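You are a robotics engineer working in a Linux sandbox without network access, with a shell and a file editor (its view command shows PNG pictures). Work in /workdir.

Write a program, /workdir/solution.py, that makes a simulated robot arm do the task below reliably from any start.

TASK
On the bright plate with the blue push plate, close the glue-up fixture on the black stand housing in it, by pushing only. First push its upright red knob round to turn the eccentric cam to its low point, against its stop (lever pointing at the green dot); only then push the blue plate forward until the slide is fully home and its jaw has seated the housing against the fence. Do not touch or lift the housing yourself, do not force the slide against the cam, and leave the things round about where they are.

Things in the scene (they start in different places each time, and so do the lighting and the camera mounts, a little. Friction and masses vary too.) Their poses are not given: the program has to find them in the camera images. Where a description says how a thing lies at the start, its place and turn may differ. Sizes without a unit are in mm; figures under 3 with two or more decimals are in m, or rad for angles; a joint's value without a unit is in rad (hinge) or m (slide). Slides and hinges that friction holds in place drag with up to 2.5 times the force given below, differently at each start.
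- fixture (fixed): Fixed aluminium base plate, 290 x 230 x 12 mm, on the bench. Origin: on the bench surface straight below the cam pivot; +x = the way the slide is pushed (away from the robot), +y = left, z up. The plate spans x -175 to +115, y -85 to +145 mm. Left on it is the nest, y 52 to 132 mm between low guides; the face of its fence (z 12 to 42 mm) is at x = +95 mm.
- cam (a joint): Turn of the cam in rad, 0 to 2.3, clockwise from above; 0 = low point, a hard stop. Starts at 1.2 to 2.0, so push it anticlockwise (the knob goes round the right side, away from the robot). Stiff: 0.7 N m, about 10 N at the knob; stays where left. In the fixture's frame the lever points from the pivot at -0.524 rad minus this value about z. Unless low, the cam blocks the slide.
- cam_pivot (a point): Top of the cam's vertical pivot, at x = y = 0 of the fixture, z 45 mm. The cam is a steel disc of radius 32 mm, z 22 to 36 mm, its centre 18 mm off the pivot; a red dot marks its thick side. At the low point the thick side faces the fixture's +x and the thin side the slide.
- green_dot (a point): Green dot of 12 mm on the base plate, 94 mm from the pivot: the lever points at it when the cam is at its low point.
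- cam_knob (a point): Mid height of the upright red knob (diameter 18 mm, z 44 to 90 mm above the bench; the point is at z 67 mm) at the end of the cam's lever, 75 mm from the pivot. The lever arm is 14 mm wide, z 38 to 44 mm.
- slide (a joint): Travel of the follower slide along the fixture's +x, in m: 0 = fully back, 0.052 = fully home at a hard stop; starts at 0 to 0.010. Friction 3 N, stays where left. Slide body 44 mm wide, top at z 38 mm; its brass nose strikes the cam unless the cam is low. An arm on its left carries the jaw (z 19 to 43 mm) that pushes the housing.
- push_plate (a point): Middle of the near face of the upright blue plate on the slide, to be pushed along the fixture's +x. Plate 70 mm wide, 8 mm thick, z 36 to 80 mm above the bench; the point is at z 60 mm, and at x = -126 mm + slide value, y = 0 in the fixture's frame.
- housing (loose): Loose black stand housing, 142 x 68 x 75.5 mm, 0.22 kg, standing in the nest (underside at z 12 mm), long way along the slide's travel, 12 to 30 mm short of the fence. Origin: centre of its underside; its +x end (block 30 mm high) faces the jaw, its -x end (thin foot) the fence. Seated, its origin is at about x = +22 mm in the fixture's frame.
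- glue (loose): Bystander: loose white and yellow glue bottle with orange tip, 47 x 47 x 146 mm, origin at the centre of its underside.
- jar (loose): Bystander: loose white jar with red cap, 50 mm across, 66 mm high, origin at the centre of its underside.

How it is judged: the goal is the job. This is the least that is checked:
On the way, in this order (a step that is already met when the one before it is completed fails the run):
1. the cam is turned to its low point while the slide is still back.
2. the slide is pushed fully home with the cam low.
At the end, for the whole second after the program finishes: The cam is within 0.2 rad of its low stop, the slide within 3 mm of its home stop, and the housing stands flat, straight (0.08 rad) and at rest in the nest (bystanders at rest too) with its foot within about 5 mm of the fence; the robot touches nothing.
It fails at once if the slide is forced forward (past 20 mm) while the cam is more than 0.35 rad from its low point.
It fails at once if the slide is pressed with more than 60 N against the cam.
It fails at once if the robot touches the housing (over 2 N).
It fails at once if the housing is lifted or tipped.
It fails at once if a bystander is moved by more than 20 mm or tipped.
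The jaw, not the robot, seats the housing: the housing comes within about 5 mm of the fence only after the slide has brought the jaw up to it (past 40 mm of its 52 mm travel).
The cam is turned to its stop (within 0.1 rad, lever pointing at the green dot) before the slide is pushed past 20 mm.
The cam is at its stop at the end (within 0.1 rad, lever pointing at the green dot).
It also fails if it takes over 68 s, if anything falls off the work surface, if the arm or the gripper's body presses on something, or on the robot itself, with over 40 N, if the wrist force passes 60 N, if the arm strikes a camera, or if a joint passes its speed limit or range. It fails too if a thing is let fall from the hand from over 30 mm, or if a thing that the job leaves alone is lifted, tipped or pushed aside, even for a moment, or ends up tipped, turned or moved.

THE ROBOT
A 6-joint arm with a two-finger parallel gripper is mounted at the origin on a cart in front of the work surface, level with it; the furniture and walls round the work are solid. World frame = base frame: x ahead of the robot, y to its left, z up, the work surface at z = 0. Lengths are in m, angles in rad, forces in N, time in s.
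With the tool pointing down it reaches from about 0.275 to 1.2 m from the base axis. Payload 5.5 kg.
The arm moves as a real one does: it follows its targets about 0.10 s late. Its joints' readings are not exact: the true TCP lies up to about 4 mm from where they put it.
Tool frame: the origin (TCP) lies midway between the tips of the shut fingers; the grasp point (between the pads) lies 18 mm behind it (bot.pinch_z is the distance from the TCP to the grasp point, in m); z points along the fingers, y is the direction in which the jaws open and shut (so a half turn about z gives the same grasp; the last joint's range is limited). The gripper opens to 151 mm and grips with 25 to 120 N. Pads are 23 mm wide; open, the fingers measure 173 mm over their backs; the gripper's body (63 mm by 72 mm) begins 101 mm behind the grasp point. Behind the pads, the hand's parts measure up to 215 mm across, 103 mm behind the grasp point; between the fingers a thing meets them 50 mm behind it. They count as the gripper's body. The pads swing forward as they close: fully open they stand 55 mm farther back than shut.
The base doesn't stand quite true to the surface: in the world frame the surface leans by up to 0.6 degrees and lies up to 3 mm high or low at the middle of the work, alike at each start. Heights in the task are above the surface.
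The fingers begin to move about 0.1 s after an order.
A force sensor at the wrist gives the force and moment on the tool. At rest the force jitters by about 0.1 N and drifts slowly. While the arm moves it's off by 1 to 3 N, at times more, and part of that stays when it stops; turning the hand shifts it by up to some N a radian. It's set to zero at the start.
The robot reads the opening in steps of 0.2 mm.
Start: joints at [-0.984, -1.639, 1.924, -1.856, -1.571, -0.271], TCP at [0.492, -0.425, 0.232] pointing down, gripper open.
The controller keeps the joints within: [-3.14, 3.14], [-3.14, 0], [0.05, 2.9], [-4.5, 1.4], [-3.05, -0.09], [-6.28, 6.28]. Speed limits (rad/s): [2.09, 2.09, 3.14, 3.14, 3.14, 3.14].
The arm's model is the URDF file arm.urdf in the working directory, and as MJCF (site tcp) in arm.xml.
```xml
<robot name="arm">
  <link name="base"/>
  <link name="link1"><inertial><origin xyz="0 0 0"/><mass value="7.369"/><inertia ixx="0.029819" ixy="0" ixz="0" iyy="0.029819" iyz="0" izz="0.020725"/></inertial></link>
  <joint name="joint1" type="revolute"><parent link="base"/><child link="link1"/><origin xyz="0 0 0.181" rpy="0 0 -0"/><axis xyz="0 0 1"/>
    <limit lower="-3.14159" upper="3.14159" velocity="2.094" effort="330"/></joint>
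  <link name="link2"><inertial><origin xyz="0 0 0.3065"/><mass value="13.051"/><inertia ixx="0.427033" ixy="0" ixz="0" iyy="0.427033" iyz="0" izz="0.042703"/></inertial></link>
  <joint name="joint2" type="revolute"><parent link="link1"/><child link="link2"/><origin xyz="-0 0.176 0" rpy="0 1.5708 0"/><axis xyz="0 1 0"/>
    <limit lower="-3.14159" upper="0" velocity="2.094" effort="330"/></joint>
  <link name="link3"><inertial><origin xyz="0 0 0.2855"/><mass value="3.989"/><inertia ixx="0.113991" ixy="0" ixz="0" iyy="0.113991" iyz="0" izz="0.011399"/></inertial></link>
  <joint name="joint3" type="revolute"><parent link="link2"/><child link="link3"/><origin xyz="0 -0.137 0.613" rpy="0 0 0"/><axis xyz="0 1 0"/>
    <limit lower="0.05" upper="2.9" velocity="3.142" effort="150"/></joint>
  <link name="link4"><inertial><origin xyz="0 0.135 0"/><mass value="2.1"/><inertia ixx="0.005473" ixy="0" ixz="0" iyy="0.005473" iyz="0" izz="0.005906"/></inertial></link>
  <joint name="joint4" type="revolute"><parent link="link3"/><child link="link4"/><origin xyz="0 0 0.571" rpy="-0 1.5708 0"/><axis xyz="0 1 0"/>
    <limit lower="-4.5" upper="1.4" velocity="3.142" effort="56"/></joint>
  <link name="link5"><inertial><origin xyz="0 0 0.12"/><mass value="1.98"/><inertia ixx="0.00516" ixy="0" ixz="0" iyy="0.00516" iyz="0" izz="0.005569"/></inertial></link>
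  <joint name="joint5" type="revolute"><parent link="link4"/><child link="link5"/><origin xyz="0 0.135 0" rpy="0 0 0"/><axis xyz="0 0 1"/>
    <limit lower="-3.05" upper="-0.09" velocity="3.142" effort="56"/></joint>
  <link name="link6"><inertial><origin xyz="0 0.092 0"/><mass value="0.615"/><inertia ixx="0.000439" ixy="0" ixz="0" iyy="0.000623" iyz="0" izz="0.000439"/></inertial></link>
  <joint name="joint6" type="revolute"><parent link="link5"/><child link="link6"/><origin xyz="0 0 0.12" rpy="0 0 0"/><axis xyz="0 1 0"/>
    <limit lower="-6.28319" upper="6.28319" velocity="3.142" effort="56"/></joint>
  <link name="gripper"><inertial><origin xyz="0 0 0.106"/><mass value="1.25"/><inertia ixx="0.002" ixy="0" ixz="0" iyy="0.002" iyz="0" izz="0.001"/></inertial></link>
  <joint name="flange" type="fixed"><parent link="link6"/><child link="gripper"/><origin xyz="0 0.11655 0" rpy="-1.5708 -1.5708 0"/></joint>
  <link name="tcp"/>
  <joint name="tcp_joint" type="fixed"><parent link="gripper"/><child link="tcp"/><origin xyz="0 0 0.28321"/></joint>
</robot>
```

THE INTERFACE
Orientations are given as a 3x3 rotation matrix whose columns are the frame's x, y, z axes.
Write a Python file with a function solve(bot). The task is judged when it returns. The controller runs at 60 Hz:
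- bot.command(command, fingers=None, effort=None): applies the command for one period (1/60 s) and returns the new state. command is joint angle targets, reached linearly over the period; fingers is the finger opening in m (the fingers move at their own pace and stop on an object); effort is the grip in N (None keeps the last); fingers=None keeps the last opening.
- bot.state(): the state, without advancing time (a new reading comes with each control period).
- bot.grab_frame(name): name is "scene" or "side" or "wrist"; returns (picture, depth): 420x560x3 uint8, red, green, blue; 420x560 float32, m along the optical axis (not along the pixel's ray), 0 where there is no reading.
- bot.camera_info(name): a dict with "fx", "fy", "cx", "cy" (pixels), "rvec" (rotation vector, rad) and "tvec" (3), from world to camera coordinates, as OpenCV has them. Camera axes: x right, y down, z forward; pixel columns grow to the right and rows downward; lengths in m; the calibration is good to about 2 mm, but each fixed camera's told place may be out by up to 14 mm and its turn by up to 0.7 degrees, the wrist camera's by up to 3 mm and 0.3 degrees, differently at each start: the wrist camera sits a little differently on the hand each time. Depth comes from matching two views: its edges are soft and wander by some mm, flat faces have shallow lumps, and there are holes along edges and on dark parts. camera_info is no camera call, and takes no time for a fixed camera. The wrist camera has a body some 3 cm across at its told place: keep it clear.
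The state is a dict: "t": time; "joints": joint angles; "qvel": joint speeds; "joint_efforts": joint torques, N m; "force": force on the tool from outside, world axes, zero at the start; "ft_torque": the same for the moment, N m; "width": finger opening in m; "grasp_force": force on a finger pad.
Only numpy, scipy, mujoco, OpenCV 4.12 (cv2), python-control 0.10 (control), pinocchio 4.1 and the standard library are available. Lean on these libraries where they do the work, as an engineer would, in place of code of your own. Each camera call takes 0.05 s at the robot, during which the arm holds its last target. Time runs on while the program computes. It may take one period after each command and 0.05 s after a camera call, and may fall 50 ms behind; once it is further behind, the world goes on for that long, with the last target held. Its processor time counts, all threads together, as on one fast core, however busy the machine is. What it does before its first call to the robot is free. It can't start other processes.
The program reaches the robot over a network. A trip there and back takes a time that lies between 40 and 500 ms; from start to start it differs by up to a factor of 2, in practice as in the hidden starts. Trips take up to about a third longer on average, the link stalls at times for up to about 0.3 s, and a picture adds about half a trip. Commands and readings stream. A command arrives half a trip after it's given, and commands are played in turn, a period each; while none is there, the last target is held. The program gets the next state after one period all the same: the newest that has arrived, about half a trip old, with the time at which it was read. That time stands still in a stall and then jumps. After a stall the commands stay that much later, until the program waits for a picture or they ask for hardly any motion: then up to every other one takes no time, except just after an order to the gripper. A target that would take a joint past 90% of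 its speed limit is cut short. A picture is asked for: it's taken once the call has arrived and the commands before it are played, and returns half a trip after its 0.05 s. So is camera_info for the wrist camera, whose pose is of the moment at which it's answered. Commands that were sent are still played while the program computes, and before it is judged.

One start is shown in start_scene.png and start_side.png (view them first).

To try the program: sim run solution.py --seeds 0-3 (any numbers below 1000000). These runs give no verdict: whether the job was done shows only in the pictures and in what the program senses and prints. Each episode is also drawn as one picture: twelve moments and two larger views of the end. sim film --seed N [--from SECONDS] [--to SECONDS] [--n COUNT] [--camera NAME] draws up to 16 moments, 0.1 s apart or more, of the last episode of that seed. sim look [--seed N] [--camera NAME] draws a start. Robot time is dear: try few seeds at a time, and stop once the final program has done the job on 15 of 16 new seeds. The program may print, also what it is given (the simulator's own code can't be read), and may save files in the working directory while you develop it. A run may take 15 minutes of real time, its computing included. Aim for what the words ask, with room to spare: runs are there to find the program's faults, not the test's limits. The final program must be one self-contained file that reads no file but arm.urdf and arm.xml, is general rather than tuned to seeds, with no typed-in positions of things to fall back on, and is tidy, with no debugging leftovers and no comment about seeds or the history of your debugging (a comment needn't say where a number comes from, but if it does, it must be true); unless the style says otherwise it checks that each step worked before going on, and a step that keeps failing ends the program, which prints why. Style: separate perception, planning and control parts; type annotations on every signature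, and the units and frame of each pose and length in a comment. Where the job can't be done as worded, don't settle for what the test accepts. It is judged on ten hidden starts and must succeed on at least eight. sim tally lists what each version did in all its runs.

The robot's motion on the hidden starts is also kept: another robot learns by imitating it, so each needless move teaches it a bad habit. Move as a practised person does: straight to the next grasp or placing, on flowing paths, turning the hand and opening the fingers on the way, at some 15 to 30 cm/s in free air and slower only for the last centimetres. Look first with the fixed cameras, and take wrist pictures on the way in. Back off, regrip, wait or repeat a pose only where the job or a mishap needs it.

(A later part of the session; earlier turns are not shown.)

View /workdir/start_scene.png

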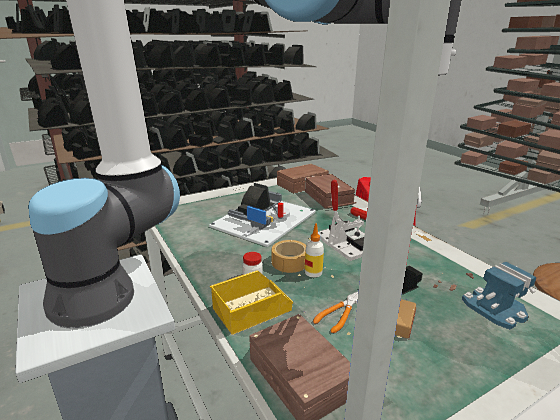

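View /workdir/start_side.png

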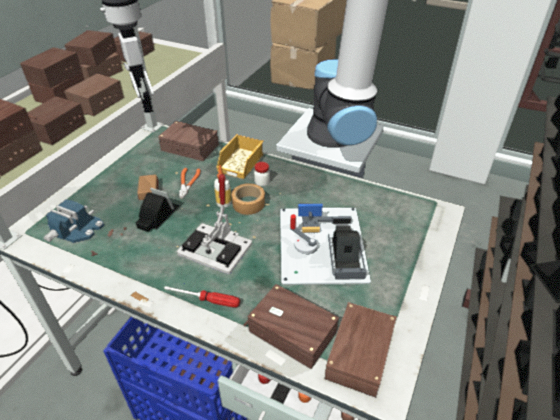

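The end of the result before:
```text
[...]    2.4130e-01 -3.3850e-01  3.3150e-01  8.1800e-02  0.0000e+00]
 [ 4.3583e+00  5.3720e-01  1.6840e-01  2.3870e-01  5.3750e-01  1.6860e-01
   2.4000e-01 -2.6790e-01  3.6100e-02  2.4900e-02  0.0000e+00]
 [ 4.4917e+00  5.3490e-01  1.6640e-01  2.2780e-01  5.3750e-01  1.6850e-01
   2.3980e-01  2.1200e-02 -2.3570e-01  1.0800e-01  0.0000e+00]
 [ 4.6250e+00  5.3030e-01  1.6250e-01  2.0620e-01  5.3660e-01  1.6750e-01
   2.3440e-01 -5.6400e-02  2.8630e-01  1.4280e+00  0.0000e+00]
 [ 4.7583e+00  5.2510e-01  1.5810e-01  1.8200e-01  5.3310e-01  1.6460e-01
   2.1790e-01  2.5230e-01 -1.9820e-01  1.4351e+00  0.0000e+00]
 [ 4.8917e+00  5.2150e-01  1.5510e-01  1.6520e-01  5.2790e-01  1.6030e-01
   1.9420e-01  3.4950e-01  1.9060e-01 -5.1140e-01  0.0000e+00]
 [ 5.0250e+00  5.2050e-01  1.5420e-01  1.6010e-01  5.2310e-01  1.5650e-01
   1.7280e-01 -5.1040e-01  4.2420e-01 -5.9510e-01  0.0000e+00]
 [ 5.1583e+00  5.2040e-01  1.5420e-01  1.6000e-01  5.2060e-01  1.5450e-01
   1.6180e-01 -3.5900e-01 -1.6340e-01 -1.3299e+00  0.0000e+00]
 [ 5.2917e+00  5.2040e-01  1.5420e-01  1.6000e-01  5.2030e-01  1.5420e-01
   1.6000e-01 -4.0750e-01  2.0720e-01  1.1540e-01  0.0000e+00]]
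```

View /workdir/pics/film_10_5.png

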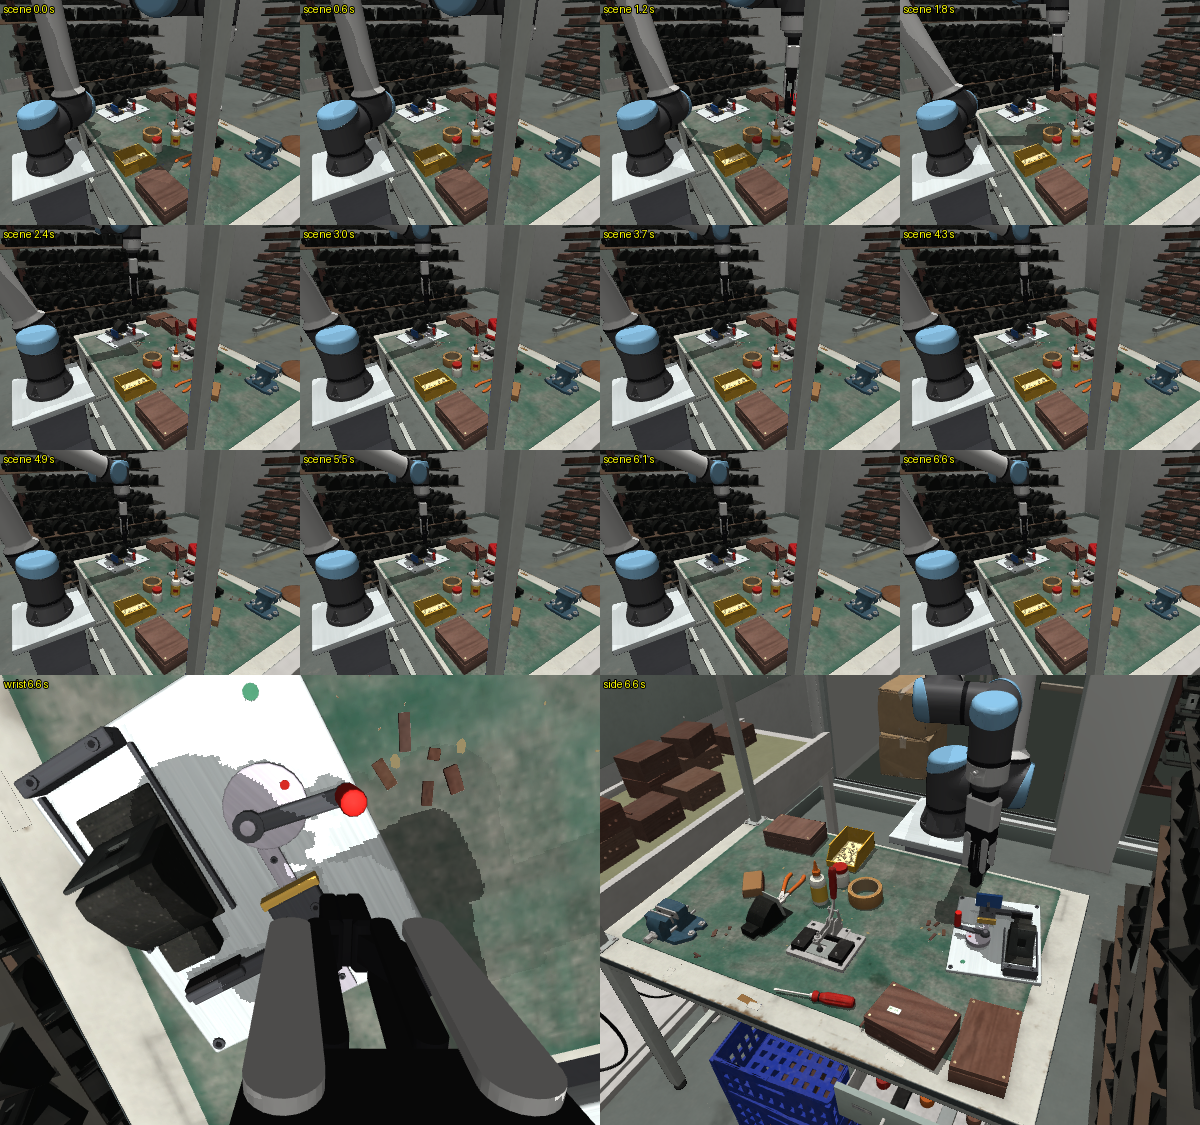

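```bash
cd /workdir; cat > solution.py <<'E'
"""Close the glue-up fixture by pushing: turn the cam to its stop, then push the slide home.

The shut fingers point down and push with their flat side (the tool's +x face), so the wrist
camera looks at what is being pushed. Each push ends on its hard stop, which is felt with the
force sensor and then confirmed in a wrist picture.

Units: m, rad, N, s. Frames: "world" is the robot's base frame; "fixture" has its origin on the
bench below the cam pivot, +x along the slide's travel and z up. A "pose" is (x, y, z, heading) of
the TCP pointing down, where heading is the direction of the tool's +x about z.
"""
from __future__ import annotations

from dataclasses import dataclass
from typing import Any, Callable

import cv2
import mujoco
import numpy as np
from scipy.interpolate import BSpline
from scipy.ndimage import gaussian_filter1d, map_coordinates
from scipy.optimize import minimize

Array = np.ndarray

# The fixture's geometry (fixture frame; m, rad).
BASE_CORNERS = np.array([[-0.175, -0.085], [0.115, -0.085], [0.115, 0.145], [-0.175, 0.145]])
BASE_TOP = 0.012
LEVER_STOP = -0.524        # direction of the lever at the cam's low point
CAM_RANGE = 2.3
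KNOB_ORBIT = 0.075
KNOB_RADIUS = 0.009
KNOB_MID_Z = 0.067
DOT_ORBIT = 0.094
PLATE_BACK_X = -0.126      # the blue plate's near face with the slide fully back
PLATE_THICKNESS = 0.008
PLATE_HALF_WIDTH = 0.035
PLATE_TOP = 0.080
SLIDE_HOME = 0.052
SLIDE_START_MAX = 0.010

PAD_FACE = 0.0115          # m from the TCP to the pushing face, along the tool's +x
PERIOD = 1 / 60            # s


class StepFailed(Exception):
    """A step of the job could not be done; the message says why."""


# ----------------------------------------------------------------------------- perception

@dataclass(frozen=True)
class Fixture:
    """The fixture's frame: origin x, y, z (world, m) and turn about z (rad)."""
    x: float
    y: float
    z: float
    yaw: float

    def rotation(self) -> Array:
        """Rotation matrix from fixture axes to world axes."""
        return cv2.Rodrigues(np.array([0.0, 0.0, self.yaw]))[0]

    def to_world(self, points: Array) -> Array:
        """Points (..., 3) from the fixture frame to the world frame (m)."""
        return points @ self.rotation().T + (self.x, self.y, self.z)

    def to_local(self, points: Array) -> Array:
        """Points (..., 3) from the world frame to the fixture frame (m)."""
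        return (points - (self.x, self.y, self.z)) @ self.rotation()

    def poses_to_world(self, poses: Array) -> Array:
        """Poses (n, 4) from the fixture frame to the world frame (m, rad)."""
        return np.column_stack([self.to_world(poses[:, :3]), poses[:, 3] + self.yaw])

    def pose_to_local(self, pose: Array) -> Array:
        """One pose from the world frame to the fixture frame (m, rad)."""
        return np.append(self.to_local(pose[:3]), pose[3] - self.yaw)


class View:
    """One colour and depth picture with its calibration."""

    def __init__(self, picture: Array, depth: Array, info: dict[str, Any]) -> None:
        self.rotation = cv2.Rodrigues(np.asarray(info["rvec"], float))[0]  # world to camera
        self.eye = -self.rotation.T @ np.asarray(info["tvec"], float)      # world, m
        self.focal = np.array([info["fx"], info["fy"]])                    # pixels
        self.centre = np.array([info["cx"], info["cy"]])                   # pixels
        self.hsv = cv2.cvtColor(picture, cv2.COLOR_RGB2HSV)
        self.log_white = np.log(picture.min(axis=2).astype(np.float32) + 30)
        self.has_depth = depth > 0
        pixels = np.indices(depth.shape)[::-1].transpose(1, 2, 0)
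        self.points = self.eye + self.rays(pixels) * depth[..., None]      # world, m

    def rays(self, pixels: Array) -> Array:
        """World directions, of unit depth, through pixels (..., 2)."""
        return ((pixels - self.centre) / self.focal) @ self.rotation[:2] + self.rotation[2]

    def project(self, points: Array) -> Array:
        """Pixels (..., 2) of world points (..., 3; m)."""
        local = (points - self.eye) @ self.rotation.T
        return local[..., :2] / local[..., 2:] * self.focal + self.centre

    def at_height(self, pixels: Array, z: float) -> Array:
        """World points (m) where the pixels' rays meet the level z (world, m)."""
        rays = self.rays(pixels)
        return self.eye + rays * (z - self.eye[2]) / rays[..., 2:]

    def blobs(self, colour: str, min_area: int) -> list[Array]:
        """Connected patches of a colour, each as pixels (n, 2) of column and row."""
        hue, saturation, value = cv2.split(self.hsv)
        mask = {"red": ((hue < 8) | (hue > 170)) & (saturation > 110),
                "green": (hue > 60) & (hue < 90) & (saturation > 60),
                "blue": (hue > 103) & (hue < 120) & (saturation > 80)}[colour] & (value > 35)
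        count, labels, stats, _ = cv2.connectedComponentsWithStats(mask.astype(np.uint8))
        found = []
        for label in range(1, count):
            left, top, width, height, area = stats[label]
            if area >= min_area:
                box = labels[top:top + height, left:left + width]
                found.append(np.argwhere(box == label)[:, ::-1] + (left, top))
        return found


def look(bot: Any, camera: str) -> View:
    """Take a picture with the named camera."""
    picture, depth = bot.grab_frame(camera)
    return View(picture, depth, bot.camera_info(camera))


def outline_contrast(view: View, places: Array, bench_z: float, band: float, per_side: int) -> Array:
    """Score (1 at most) per side of the base plate for how much brighter it is inside than outside.

    places (n, 3) are trial x, y, yaw of the fixture (world; m, rad), bench_z is the bench's height
    (world, m), and the picture is sampled band (m) to either side of the outline. Returns (n, 4).
    """
    corners = BASE_CORNERS @ np.array([1, 1j])
    sides = np.roll(corners, -1) - corners
    edge = corners[:, None] + sides[:, None] * np.linspace(0.04, 0.96, per_side)
    inward = (1j * sides / abs(sides))[:, None]
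    local = np.stack([edge + band * inward, edge - band * inward])
    flat = (np.multiply.outer(np.exp(1j * places[:, 2]), local)
            + (places[:, 0] + 1j * places[:, 1])[:, None, None, None])
    pixels = view.project(np.stack([flat.real, flat.imag, np.full(flat.shape, bench_z + BASE_TOP)], -1))
    white = map_coordinates(view.log_white, [pixels[..., 1], pixels[..., 0]], order=1, cval=np.nan)
    return np.tanh(np.nan_to_num(white[:, 0] - white[:, 1]) / 0.4).mean(axis=-1)


def grid(*axes: Array) -> Array:
    """All combinations of the axes' values, one per row."""
    return np.stack(np.meshgrid(*axes), -1).reshape(-1, len(axes))


def polish_outline(view: View, place: Array, bench_z: float, bands: tuple[float, ...]) -> Array:
    """Improve x, y, yaw of the fixture (world; m, rad) with ever narrower bands (m)."""
    for band in bands:
        simplex = place + np.vstack([np.zeros(3), np.diag([band, band, band / 0.15])])
        place = minimize(lambda p: -outline_contrast(view, p[None], bench_z, band, 50).mean(), place,
                         method="Nelder-Mead",
                         options={"initial_simplex": simplex, "xatol": band / 10, "fatol": 1e-3}).x
    return place


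def find_fixture(view: View) -> Fixture | None:
    """Rough fixture frame from a fixed camera: the bright outline round a blue upright plate."""
    best_score, best = 0.45, None
    cloud = view.points[view.has_depth][::7]
    for blob in view.blobs("blue", 25):
        blob = blob[view.has_depth[blob[:, 1], blob[:, 0]]]
        if len(blob) < 10:
            continue
        blue = np.median(view.points[blob[:, 1], blob[:, 0]], axis=0)
        around = cloud[(np.hypot(*(cloud - blue)[:, :2].T) < 0.25) & (abs(cloud[:, 2]) < 0.04)]
        if not 0.02 < blue[2] < 0.12 or len(around) < 50:
            continue
        bench_z = float(np.percentile(around[:, 2], 35))
        shifts = np.arange(-0.016, 0.017, 0.008)
        places = grid(blue[0] + shifts, blue[1] + shifts, np.arange(-1.5, 1.5, 0.06))
        reach = -(PLATE_BACK_X + PLATE_THICKNESS)
        places[:, :2] += reach * np.column_stack([np.cos(places[:, 2]), np.sin(places[:, 2])])
        place = places[outline_contrast(view, places, bench_z, 0.010, 10).mean(axis=1).argmax()]
        place = polish_outline(view, place, bench_z, (0.005,))
        score = outline_contrast(view, place[None], bench_z, 0.008, 50).mean()
        if score > best_score:
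            best_score, best = score, Fixture(place[0], place[1], bench_z, place[2])
    return best


def refine_fixture(view: View, rough: Fixture) -> Fixture | None:
    """Exact fixture frame from a wrist picture taken above it."""
    local = rough.to_local(view.points[view.has_depth][::5])
    inside = ((local[:, :2] > BASE_CORNERS[0] + 0.03) & (local[:, :2] < BASE_CORNERS[2] - 0.03)).all(axis=1)
    heights = local[inside & (abs(local[:, 2] - BASE_TOP) < 0.03), 2]
    if len(heights) < 200:
        return None
    counts, levels = np.histogram(heights, bins=30)
    top = np.median(heights[abs(heights - levels[counts.argmax()]) < 0.005])
    bench_z = float(rough.z + top - BASE_TOP)
    shifts = np.arange(-0.042, 0.043, 0.006)
    places = grid(rough.x + shifts, rough.y + shifts, rough.yaw + np.arange(-0.06, 0.061, 0.03))
    place = places[outline_contrast(view, places, bench_z, 0.006, 16).mean(axis=1).argmax()]
    place = polish_outline(view, place, bench_z, (0.003, 0.001))
    right, far, left, near = outline_contrast(view, place[None], bench_z, 0.002, 50)[0]
    if max(right, left) < 0.25 or max(far, near) < 0.2:
        return None
    return Fixture(place[0], place[1], bench_z, place[2])


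def find_on_orbit(view: View, fixture: Fixture, colour: str, orbit: float, z: float,
                  size: float) -> float | None:
    """Direction (fixture frame, rad) from the pivot to a coloured thing.

    The thing is about size (m) across and lies orbit (m) from the pivot at height z (fixture, m).
    """
    best_miss, best = 0.008, None
    for blob in view.blobs(colour, 20):
        middle = view.at_height(blob.mean(axis=0), fixture.z + z)
        area = len(blob) * (np.linalg.norm(middle - view.eye) / view.focal[0]) ** 2
        x, y, _ = fixture.to_local(middle)
        miss = abs(np.hypot(x, y) - orbit)
        if miss < best_miss and 0.4 < area / size ** 2 < 3.5:
            best_miss, best = miss, float(np.arctan2(y, x))
    return best


def measure_cam(view: View, fixture: Fixture) -> float | None:
    """The cam's turn from its stop (rad): from the knob to the green dot, if that is in sight."""
    knob = find_on_orbit(view, fixture, "red", KNOB_ORBIT, KNOB_MID_Z, 2 * KNOB_RADIUS)
    if knob is None:
        return None
    dot = find_on_orbit(view, fixture, "green", DOT_ORBIT, BASE_TOP, 0.012)
    turn = (dot if dot is not None and abs(dot - LEVER_STOP) < 0.1 else LEVER_STOP) - knob
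    return turn if -0.2 < turn < CAM_RANGE + 0.2 else None


def measure_slide(view: View, fixture: Fixture) -> float | None:
    """The slide's travel (m), from the blue plate's top rear edge in a picture from above."""
    blobs = view.blobs("blue", 100)
    if not blobs:
        return None
    local = fixture.to_local(view.at_height(np.vstack(blobs), fixture.z + PLATE_TOP))
    local = local[(abs(local[:, 1]) < PLATE_HALF_WIDTH) & (abs(local[:, 0] - PLATE_BACK_X - 0.03) < 0.06)]
    return float(np.percentile(local[:, 0], 2) - PLATE_BACK_X) if len(local) >= 100 else None


# ----------------------------------------------------------------------------- planning

LOOK_POSE = np.array([-0.055, -0.045, 0.25, -0.55])  # fixture frame; dot, knob and edges in sight
PUSH_Z = 0.060             # m above the bench for the fingertips, clear of the lever and slide
HOP_Z = 0.115              # m above the bench, clear of the knob, blue plate and housing
RUN_UP = 0.018             # m between the pads and a thing as they come down behind it
CREEP_BEFORE = 0.006       # m before the expected stop from which a push creeps
CREEP_BEYOND = 0.012       # m past the expected stop at which a push gives up
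FREE_SPEED = 0.28          # m/s
TOUCH_SPEED = 0.04         # m/s
PUSH_SPEED = 0.08          # m/s
CREEP_SPEED = 0.008        # m/s
ACCELERATION = 0.6         # m/s^2
TURN_RATE = 1.3            # rad/s


@dataclass(frozen=True)
class Push:
    """A push along a track, whose parameter is the travel (m) still to go to the hard stop."""
    name: str
    pose_at: Callable[[Array], Array]   # travel to go (n,) -> TCP poses (n, 4), fixture frame
    to_go: Callable[[Array], float]     # TCP position (fixture frame, m) -> travel to go
    touch: float                        # most travel to go at which the pads can meet the thing


def cam_push(turn: float) -> Push:
    """Push the knob round from the cam's turn (rad), with the pads square to its way."""
    behind = KNOB_RADIUS + PAD_FACE

    def pose_at(to_go: Array) -> Array:
        lever = LEVER_STOP - to_go / KNOB_ORBIT
        tcp = (KNOB_ORBIT - 1j * behind) * np.exp(1j * lever)
        return np.column_stack([tcp.real, tcp.imag, np.full(len(lever), PUSH_Z), lever + np.pi / 2])

    def to_go(tcp: Array) -> float:
        at_stop = (KNOB_ORBIT - 1j * behind) * np.exp(1j * LEVER_STOP)
        return float(KNOB_ORBIT * np.angle(at_stop / complex(tcp[0], tcp[1])))

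    return Push("cam", pose_at, to_go, turn * KNOB_ORBIT)


def slide_push(travel: float) -> Push:
    """Push the middle of the blue plate straight home from at least this travel (m)."""
    home_x = PLATE_BACK_X + SLIDE_HOME - PAD_FACE

    def pose_at(to_go: Array) -> Array:
        return np.array([home_x, 0.0, PUSH_Z, 0.0]) - np.outer(to_go, [1.0, 0.0, 0.0, 0.0])

    return Push("slide", pose_at, lambda tcp: float(home_x - tcp[0]), SLIDE_HOME - travel)


def curve(controls: list[Array]) -> Array:
    """Dense poses on a smooth curve from the first control pose to the last, guided by the rest."""
    degree = min(3, len(controls) - 1)
    knots = np.r_[np.zeros(degree), np.linspace(0, 1, len(controls) - degree + 1), np.ones(degree)]
    return BSpline(knots, np.array(controls), degree)(np.linspace(0, 1, 300))


def timed(path: Array, limits: Array, end_speed: float = 0.0) -> Array:
    """One pose per control period along a dense path, from rest to end_speed, within limits (m/s)."""
    chords = np.diff(path[:, :3], axis=0)
    steps = np.maximum(np.linalg.norm(chords, axis=1), 1e-9)
    bend = np.linalg.norm(np.gradient(chords / steps[:, None], axis=0), axis=1) / steps
    twist = abs(np.diff(path[:, 3])) / steps
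    caps = np.minimum(np.sqrt(ACCELERATION / (bend + 1e-9)), TURN_RATE / (twist + 1e-9))
    squared = np.minimum(limits, np.append(caps, end_speed)) ** 2
    squared[0] = 0.0
    gain = 2 * ACCELERATION * np.r_[0.0, np.cumsum(steps)]
    squared = np.minimum.accumulate(squared - gain) + gain
    squared = np.minimum.accumulate((squared + gain)[::-1])[::-1] - gain
    speeds = np.sqrt(np.maximum(squared, 1e-10))
    times = np.r_[0.0, np.cumsum(2 * steps / (speeds[:-1] + speeds[1:]))]
    margin = 4 * PERIOD
    ticks = np.arange(-margin, times[-1] + (0.0 if end_speed else margin + PERIOD), PERIOD)
    poses = np.column_stack([np.interp(ticks, times, column) for column in path.T])
    return gaussian_filter1d(poses, 2.0, axis=0, mode="nearest", radius=4)


def plan_free(controls: list[Array]) -> Array:
    """Timed poses for a move through free air, in the frame of the control poses."""
    path = curve(controls)
    return timed(path, np.full(len(path), FREE_SPEED))


def plan_transit(start: Array) -> Array:
    """Timed poses (fixture frame) from start to the look pose, arching over the bench's clutter."""
    middle = (start + LOOK_POSE) / 2
    middle[2] = max(start[2], LOOK_POSE[2]) + 0.04
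    return plan_free([start, middle, LOOK_POSE])


def backed_off(pose: Array, back: float, z: float) -> Array:
    """The pose moved back (m) against its heading and put at height z (m), in the same frame."""
    return np.array([pose[0] - back * np.cos(pose[3]), pose[1] - back * np.sin(pose[3]), z, pose[3]])


def plan_push(push: Push, lead_in: list[Array]) -> Array:
    """Timed poses (fixture frame): by the lead-in poses, down behind the thing and on to the creep."""
    first = max(push.touch, CREEP_BEFORE) + RUN_UP / 3
    to_go = np.linspace(first, CREEP_BEFORE, 300)
    track = push.pose_at(to_go)
    behind = push.pose_at(np.array([first + 2 * RUN_UP / 3]))[0]
    approach = curve(lead_in + [backed_off(behind, 0.0, HOP_Z + 0.01), backed_off(behind, 0.0, PUSH_Z + 0.025),
                                behind, track[0]])[:-1]
    limits = np.r_[np.where(approach[:, 2] > PLATE_TOP + 0.01, FREE_SPEED, 2 * PUSH_SPEED),
                   np.where(to_go > push.touch - SLIDE_START_MAX / 2, TOUCH_SPEED, PUSH_SPEED)]
    return timed(np.vstack([approach, track]), limits, CREEP_SPEED)


def lift_off(pose: Array) -> list[Array]:
    """Control poses (fixture frame) that leave a pushed thing backwards and upwards."""
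    return [pose, backed_off(pose, 0.012, pose[2] + 0.004), backed_off(pose, 0.02, HOP_Z)]


# ----------------------------------------------------------------------------- control

GRIP = 60.0                # N, keeps the shut fingers stiff
BUMP_FORCE = 15.0          # N, more than this in free air is a collision
JAM_FORCE = 40.0           # N, more than this ends any push
STOP_RISE = 8.0            # N above the sliding friction that tells a hard stop
CREEP_LEAD = 0.003         # m by which a creeping target may run ahead of the last reading


class Arm:
    """Streams world poses to the robot and keeps its newest state."""

    def __init__(self) -> None:
        self.model = mujoco.MjModel.from_xml_path("arm.xml")
        self.data = mujoco.MjData(self.model)

    def connect(self, bot: Any) -> None:
        self.bot = bot
        self.state = bot.state()
        self.joints = np.array(self.state["joints"])  # last target, rad
        self.target = self.pose()                     # last target pose, world

    def forward(self, joints: Array) -> tuple[Array, Array]:
        """TCP position (world, m) and orientation for joint angles (rad)."""
        self.data.qpos[:] = joints
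        mujoco.mj_kinematics(self.model, self.data)
        return self.data.site_xpos[0].copy(), self.data.site_xmat[0].reshape(3, 3).copy()

    def inverse(self, pose: Array) -> Array:
        """Joint angles (rad) for a world pose near the last target."""
        cos, sin = np.cos(pose[3]), np.sin(pose[3])
        wanted = np.array([[cos, sin, 0.0], [sin, -cos, 0.0], [0.0, 0.0, -1.0]])
        joints, jacobian = self.joints.copy(), np.zeros((6, 6))
        for _ in range(3):
            position, orientation = self.forward(joints)
            mujoco.mj_comPos(self.model, self.data)
            mujoco.mj_jacSite(self.model, self.data, jacobian[:3], jacobian[3:], 0)
            turn = cv2.Rodrigues(wanted @ orientation.T)[0].ravel()
            joints += np.linalg.solve(jacobian, np.r_[pose[:3] - position, turn])
        return joints

    def pose(self) -> Array:
        """The newest measured pose (world; m, rad)."""
        position, orientation = self.forward(self.state["joints"])
        return np.append(position, np.arctan2(orientation[1, 0], orientation[0, 0]))

    def force(self) -> Array:
        """The newest force on the tool (world axes, N)."""
        return np.asarray(self.state["force"])

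    def step(self, pose: Array) -> None:
        """Aim at a world pose for one period, with the fingers shut."""
        self.joints, self.target = self.inverse(pose), pose
        self.state = self.bot.command(self.joints, fingers=0.0, effort=GRIP)


def move(arm: Arm, poses: Array, limit: float = BUMP_FORCE) -> None:
    """Play timed world poses; a force over the limit (N) ends the job."""
    for pose in poses:
        arm.step(pose)
        if np.linalg.norm(arm.force()) > limit:
            raise StepFailed("the hand met something in its way")


def run_push(arm: Arm, fixture: Fixture, push: Push, poses: Array) -> bool:
    """Play a push's timed poses (fixture frame), then creep on. True if the hard stop was felt."""
    drags: list[float] = []

    def sense() -> tuple[float, float]:
        """Measured travel to go (m) and the force against the push (N)."""
        pose = arm.pose()
        ahead = np.array([np.cos(pose[3]), np.sin(pose[3]), 0.0])
        return push.to_go(fixture.to_local(pose[:3])), float(-arm.force() @ ahead)

    for pose in fixture.poses_to_world(poses):
        arm.step(pose)
        to_go, drag = sense()
        if CREEP_BEFORE < to_go < 0.03:
            drags.append(drag)
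    friction = float(np.median(drags[-20:])) if drags else 0.0
    aim = push.to_go(poses[-1, :3])
    while aim > -CREEP_BEYOND:
        to_go, drag = sense()
        if drag > min(friction + STOP_RISE, JAM_FORCE):
            print(push.name, "stop", to_go, aim, friction, drag)
            return True
        aim = min(aim, max(aim - CREEP_SPEED * PERIOD, to_go - CREEP_LEAD))
        arm.step(fixture.poses_to_world(push.pose_at(np.array([aim])))[0])
    return False


# ----------------------------------------------------------------------------- the job

def solve(bot: Any) -> None:
    arm = Arm()
    arm.connect(bot)
    rough = find_fixture(look(bot, "side"))
    move(arm, rough.poses_to_world(plan_transit(rough.pose_to_local(arm.target))))
    view = look(bot, "wrist")
    fixture = refine_fixture(view, rough)
    turn = measure_cam(view, fixture)
    print(rough, fixture, turn)
    push = cam_push(turn)
    run_push(arm, fixture, push, plan_push(push, [fixture.pose_to_local(arm.target)]))
    print("cam", measure_cam(look(bot, "wrist"), fixture))
    push = slide_push(0.0)
    run_push(arm, fixture, push, plan_push(push, lift_off(fixture.pose_to_local(arm.target))))
    print("slide", measure_slide(look(bot, "wrist"), fixture))
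    move(arm, fixture.poses_to_world(plan_free(lift_off(fixture.pose_to_local(arm.target)))), 60)
    print("slide", measure_slide(look(bot, "wrist"), fixture))
E
cat > t.py <<'E'
from solution import *
import pickle,glob,time
for f in sorted(glob.glob('data/[gh]*.pkl')):
    d=pickle.load(open(f,'rb'));t=time.time()
    r=find_fixture(View(*d['side'][0],d['side'][1]));print(np.round(list(r.__dict__.values()),4),round(time.time()-t,3))
    if 'scene' in d: print('   scene',find_fixture(View(*d['scene'][0],d['scene'][1])))
    for k in ['w','w2']:
        if k in d:
            t=time.time();v=View(*d[k][0],d[k][1]);F=refine_fixture(v,r);c=measure_cam(v,F);t=time.time()-t
            print('  ',np.round(list(F.__dict__.values()),4),c,find_on_orbit(v,F,'green',.094,.012,.012),outline_contrast(v,np.array([[F.x,F.y,F.yaw]]),F.z,.002,50).round(2),round(t,3))
            for col,z in(('green',.012),('red',.067)):
              for b in v.blobs(col,30):
                p=F.to_local(v.at_height(b.mean(0),F.z+z));
                if abs(np.hypot(*p[:2])-(.094 if col=='green' else .075))<.01:print('        ',col,len(b),np.hypot(*p[:2]).round(4))
np.set_printoptions(suppress=True,precision=4)
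p=cam_push(2.0);P=plan_push(p,[LOOK_POSE]);print(len(P)/60);print(np.c_[P[1:],np.linalg.norm(np.diff(P[:,:3],axis=0),axis=1)*60][::8])
e=p.pose_at(np.array([0.]))[0];P=plan_push(slide_push(0),lift_off(e));print(len(P)/60);print(np.c_[P[1:],np.linalg.norm(np.diff(P[:,:3],axis=0),axis=1)*60][::6])
E
python t.py
```

```text
[0.5701 0.2267 0.0083 0.4805] 0.062
   scene None
[0.5767 0.1224 0.0089 0.3211] 0.048
   scene Fixture(x=np.float64(0.5569702540134492), y=np.float64(0.11108630510305258), z=-0.001194997410972021, yaw=np.float64(0.3370623923387174))
[ 0.597   0.159  -0.0096  0.1312] 0.063
   scene Fixture(x=np.float64(0.5690343828325188), y=np.float64(0.1418361495787358), z=0.00858558258619192, yaw=np.float64(0.13030572267388113))
[0.5683 0.1274 0.0037 0.1126] 0.052
   scene Fixture(x=np.float64(0.5610890519722651), y=np.float64(0.10098342950354391), z=0.022315740987507902, yaw=np.float64(0.08157085678835138))
[0.5307 0.2912 0.0043 0.2159] 0.048
   scene Fixture(x=np.float64(0.5207902793686741), y=np.float64(0.2841363913698982), z=0.0007322543950250836, yaw=np.float64(0.22300227377646797))
[0.5775 0.1177 0.0054 0.1411] 0.051
   scene Fixture(x=np.float64(0.555356669980636), y=np.float64(0.11462077122692944), z=0.00933972688416711, yaw=np.float64(0.12279845564670852))
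[0.5307 0.2912 0.0043 0.2159] 0.054
   [0.515  0.2907 0.0032 0.2054] 1.0027261524304107 None [[0.69 0.35 0.27 0.02]] 0.063
         red 478 0.0737
   [0.5166 0.2909 0.0031 0.2234] 1.0462336422199003 None [[ 0.41  0.35  0.35 -0.02]] 0.063
         red 702 0.0737
[0.5775 0.1177 0.0054 0.1411] 0.042
   [0.5752 0.1243 0.0012 0.1302] 1.910683614691623 -0.5240687058306953 [[0.79 0.84 0.52 0.08]] 0.062
         green 96 0.094
         green 30 0.1011
         red 443 0.0754
   [0.5569 0.1214 0.0013 0.1322] None None [[0.63 0.37 0.55 0.04]] 0.06
[0.6115 0.1601 0.0058 0.1969] 0.046
   [0.61   0.1597 0.0037 0.1864] 1.8545680786190246 -0.5204673198409203 [[0.84 0.73 0.55 0.05]] 0.059
         green 101 0.0941
         red 496 0.0753
   [0.5924 0.1561 0.0039 0.1903] None None [[0.67 0.38 0.51 0.01]] 0.056
[0.5581 0.2006 0.0013 0.2505] 0.077
   [0.5486 0.1847 0.0059 0.2421] 1.7554389875566097 -0.5167499218585289 [[0.86 0.8  0.38 0.04]] 0.073
         green 105 0.0942
         red 490 0.0751
   [0.5307 0.1797 0.0061 0.247 ] None None [[0.73 0.37 0.47 0.02]] 0.063
3.45
[[-0.055  -0.045   0.25   -0.5501  0.0008]
 [-0.0555 -0.0443  0.2475 -0.563   0.0401]
 [-0.0574 -0.0411  0.2364 -0.6197  0.1249]
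 [-0.0611 -0.035   0.2149 -0.7275  0.205 ]
 [-0.0664 -0.0264  0.1834 -0.8793  0.2745]
 [-0.0719 -0.0174  0.1477 -1.038   0.2799]
 [-0.0761 -0.0106  0.1135 -1.1585  0.2368]
 [-0.0773 -0.0086  0.0878 -1.1927  0.166 ]
 [-0.077  -0.0102  0.069  -1.1726  0.1132]
 [-0.0757 -0.0166  0.0609 -1.0877  0.0706]
 [-0.0742 -0.0232  0.06   -1.001   0.0402]
 [-0.0724 -0.0282  0.06   -0.9324  0.04  ]
 [-0.0698 -0.0342  0.06   -0.849   0.0658]
 [-0.0646 -0.0432  0.06   -0.7149  0.08  ]
 [-0.0581 -0.0516  0.06   -0.5777  0.08  ]
 [-0.0505 -0.0591  0.06   -0.4405  0.08  ]
 [-0.0419 -0.0654  0.06   -0.3033  0.08  ]
 [-0.0326 -0.0705  0.06   -0.1661  0.08  ]
 [-0.0227 -0.0743  0.06   -0.0289  0.08  ]
 [-0.0123 -0.0767  0.06    0.1082  0.08  ]
 [-0.0017 -0.0777  0.06    0.2454  0.08  ]
 [ 0.009  -0.0772  0.06    0.3826  0.08  ]
 [ 0.0195 -0.0752  0.06    0.5198  0.08  ]
 [ 0.0296 -0.0719  0.06    0.657   0.08  ]
 [ 0.0391 -0.0672  0.06    0.7942  0.08  ]
 [ 0.0475 -0.0615  0.06    0.924   0.0633]]
2.683333333333333
[[ 0.0547 -0.0553  0.06    1.0468  0.0003]
 [ 0.0542 -0.0561  0.0604  1.0468  0.0252]
 [ 0.0517 -0.06    0.0641  1.0455  0.0841]
 [ 0.0465 -0.0639  0.0739  1.033   0.1417]
 [ 0.0374 -0.0647  0.0865  0.9956  0.1607]
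 [ 0.0238 -0.0619  0.0977  0.9299  0.1995]
 [ 0.0033 -0.0559  0.107   0.8265  0.2556]
 [-0.0215 -0.0478  0.1131  0.6989  0.2698]
 [-0.0465 -0.0391  0.1167  0.569   0.2664]
 [-0.0715 -0.0303  0.1185  0.439   0.2649]
 [-0.0964 -0.0214  0.1186  0.309   0.264 ]
 [-0.1198 -0.0129  0.1168  0.1865  0.2319]
 [-0.1379 -0.0064  0.1127  0.092   0.1717]
 [-0.1492 -0.0023  0.106   0.0331  0.1168]
 [-0.1544 -0.0004  0.0968  0.006   0.1155]
 [-0.1554 -0.      0.0827  0.0001  0.1544]
 [-0.1541  0.      0.0692  0.      0.1137]
 [-0.1498  0.      0.062   0.      0.0732]
 [-0.1438  0.      0.0601  0.      0.0513]
 [-0.1397  0.      0.06    0.      0.04  ]
 [-0.1357  0.      0.06    0.      0.04  ]
 [-0.1313  0.      0.06    0.      0.0521]
 [-0.1241  0.      0.06    0.      0.0795]
 [-0.1161  0.      0.06    0.      0.08  ]
 [-0.1081  0.      0.06    0.      0.08  ]
 [-0.1001  0.      0.06    0.      0.0796]
 [-0.0934  0.      0.06    0.      0.0495]]
```

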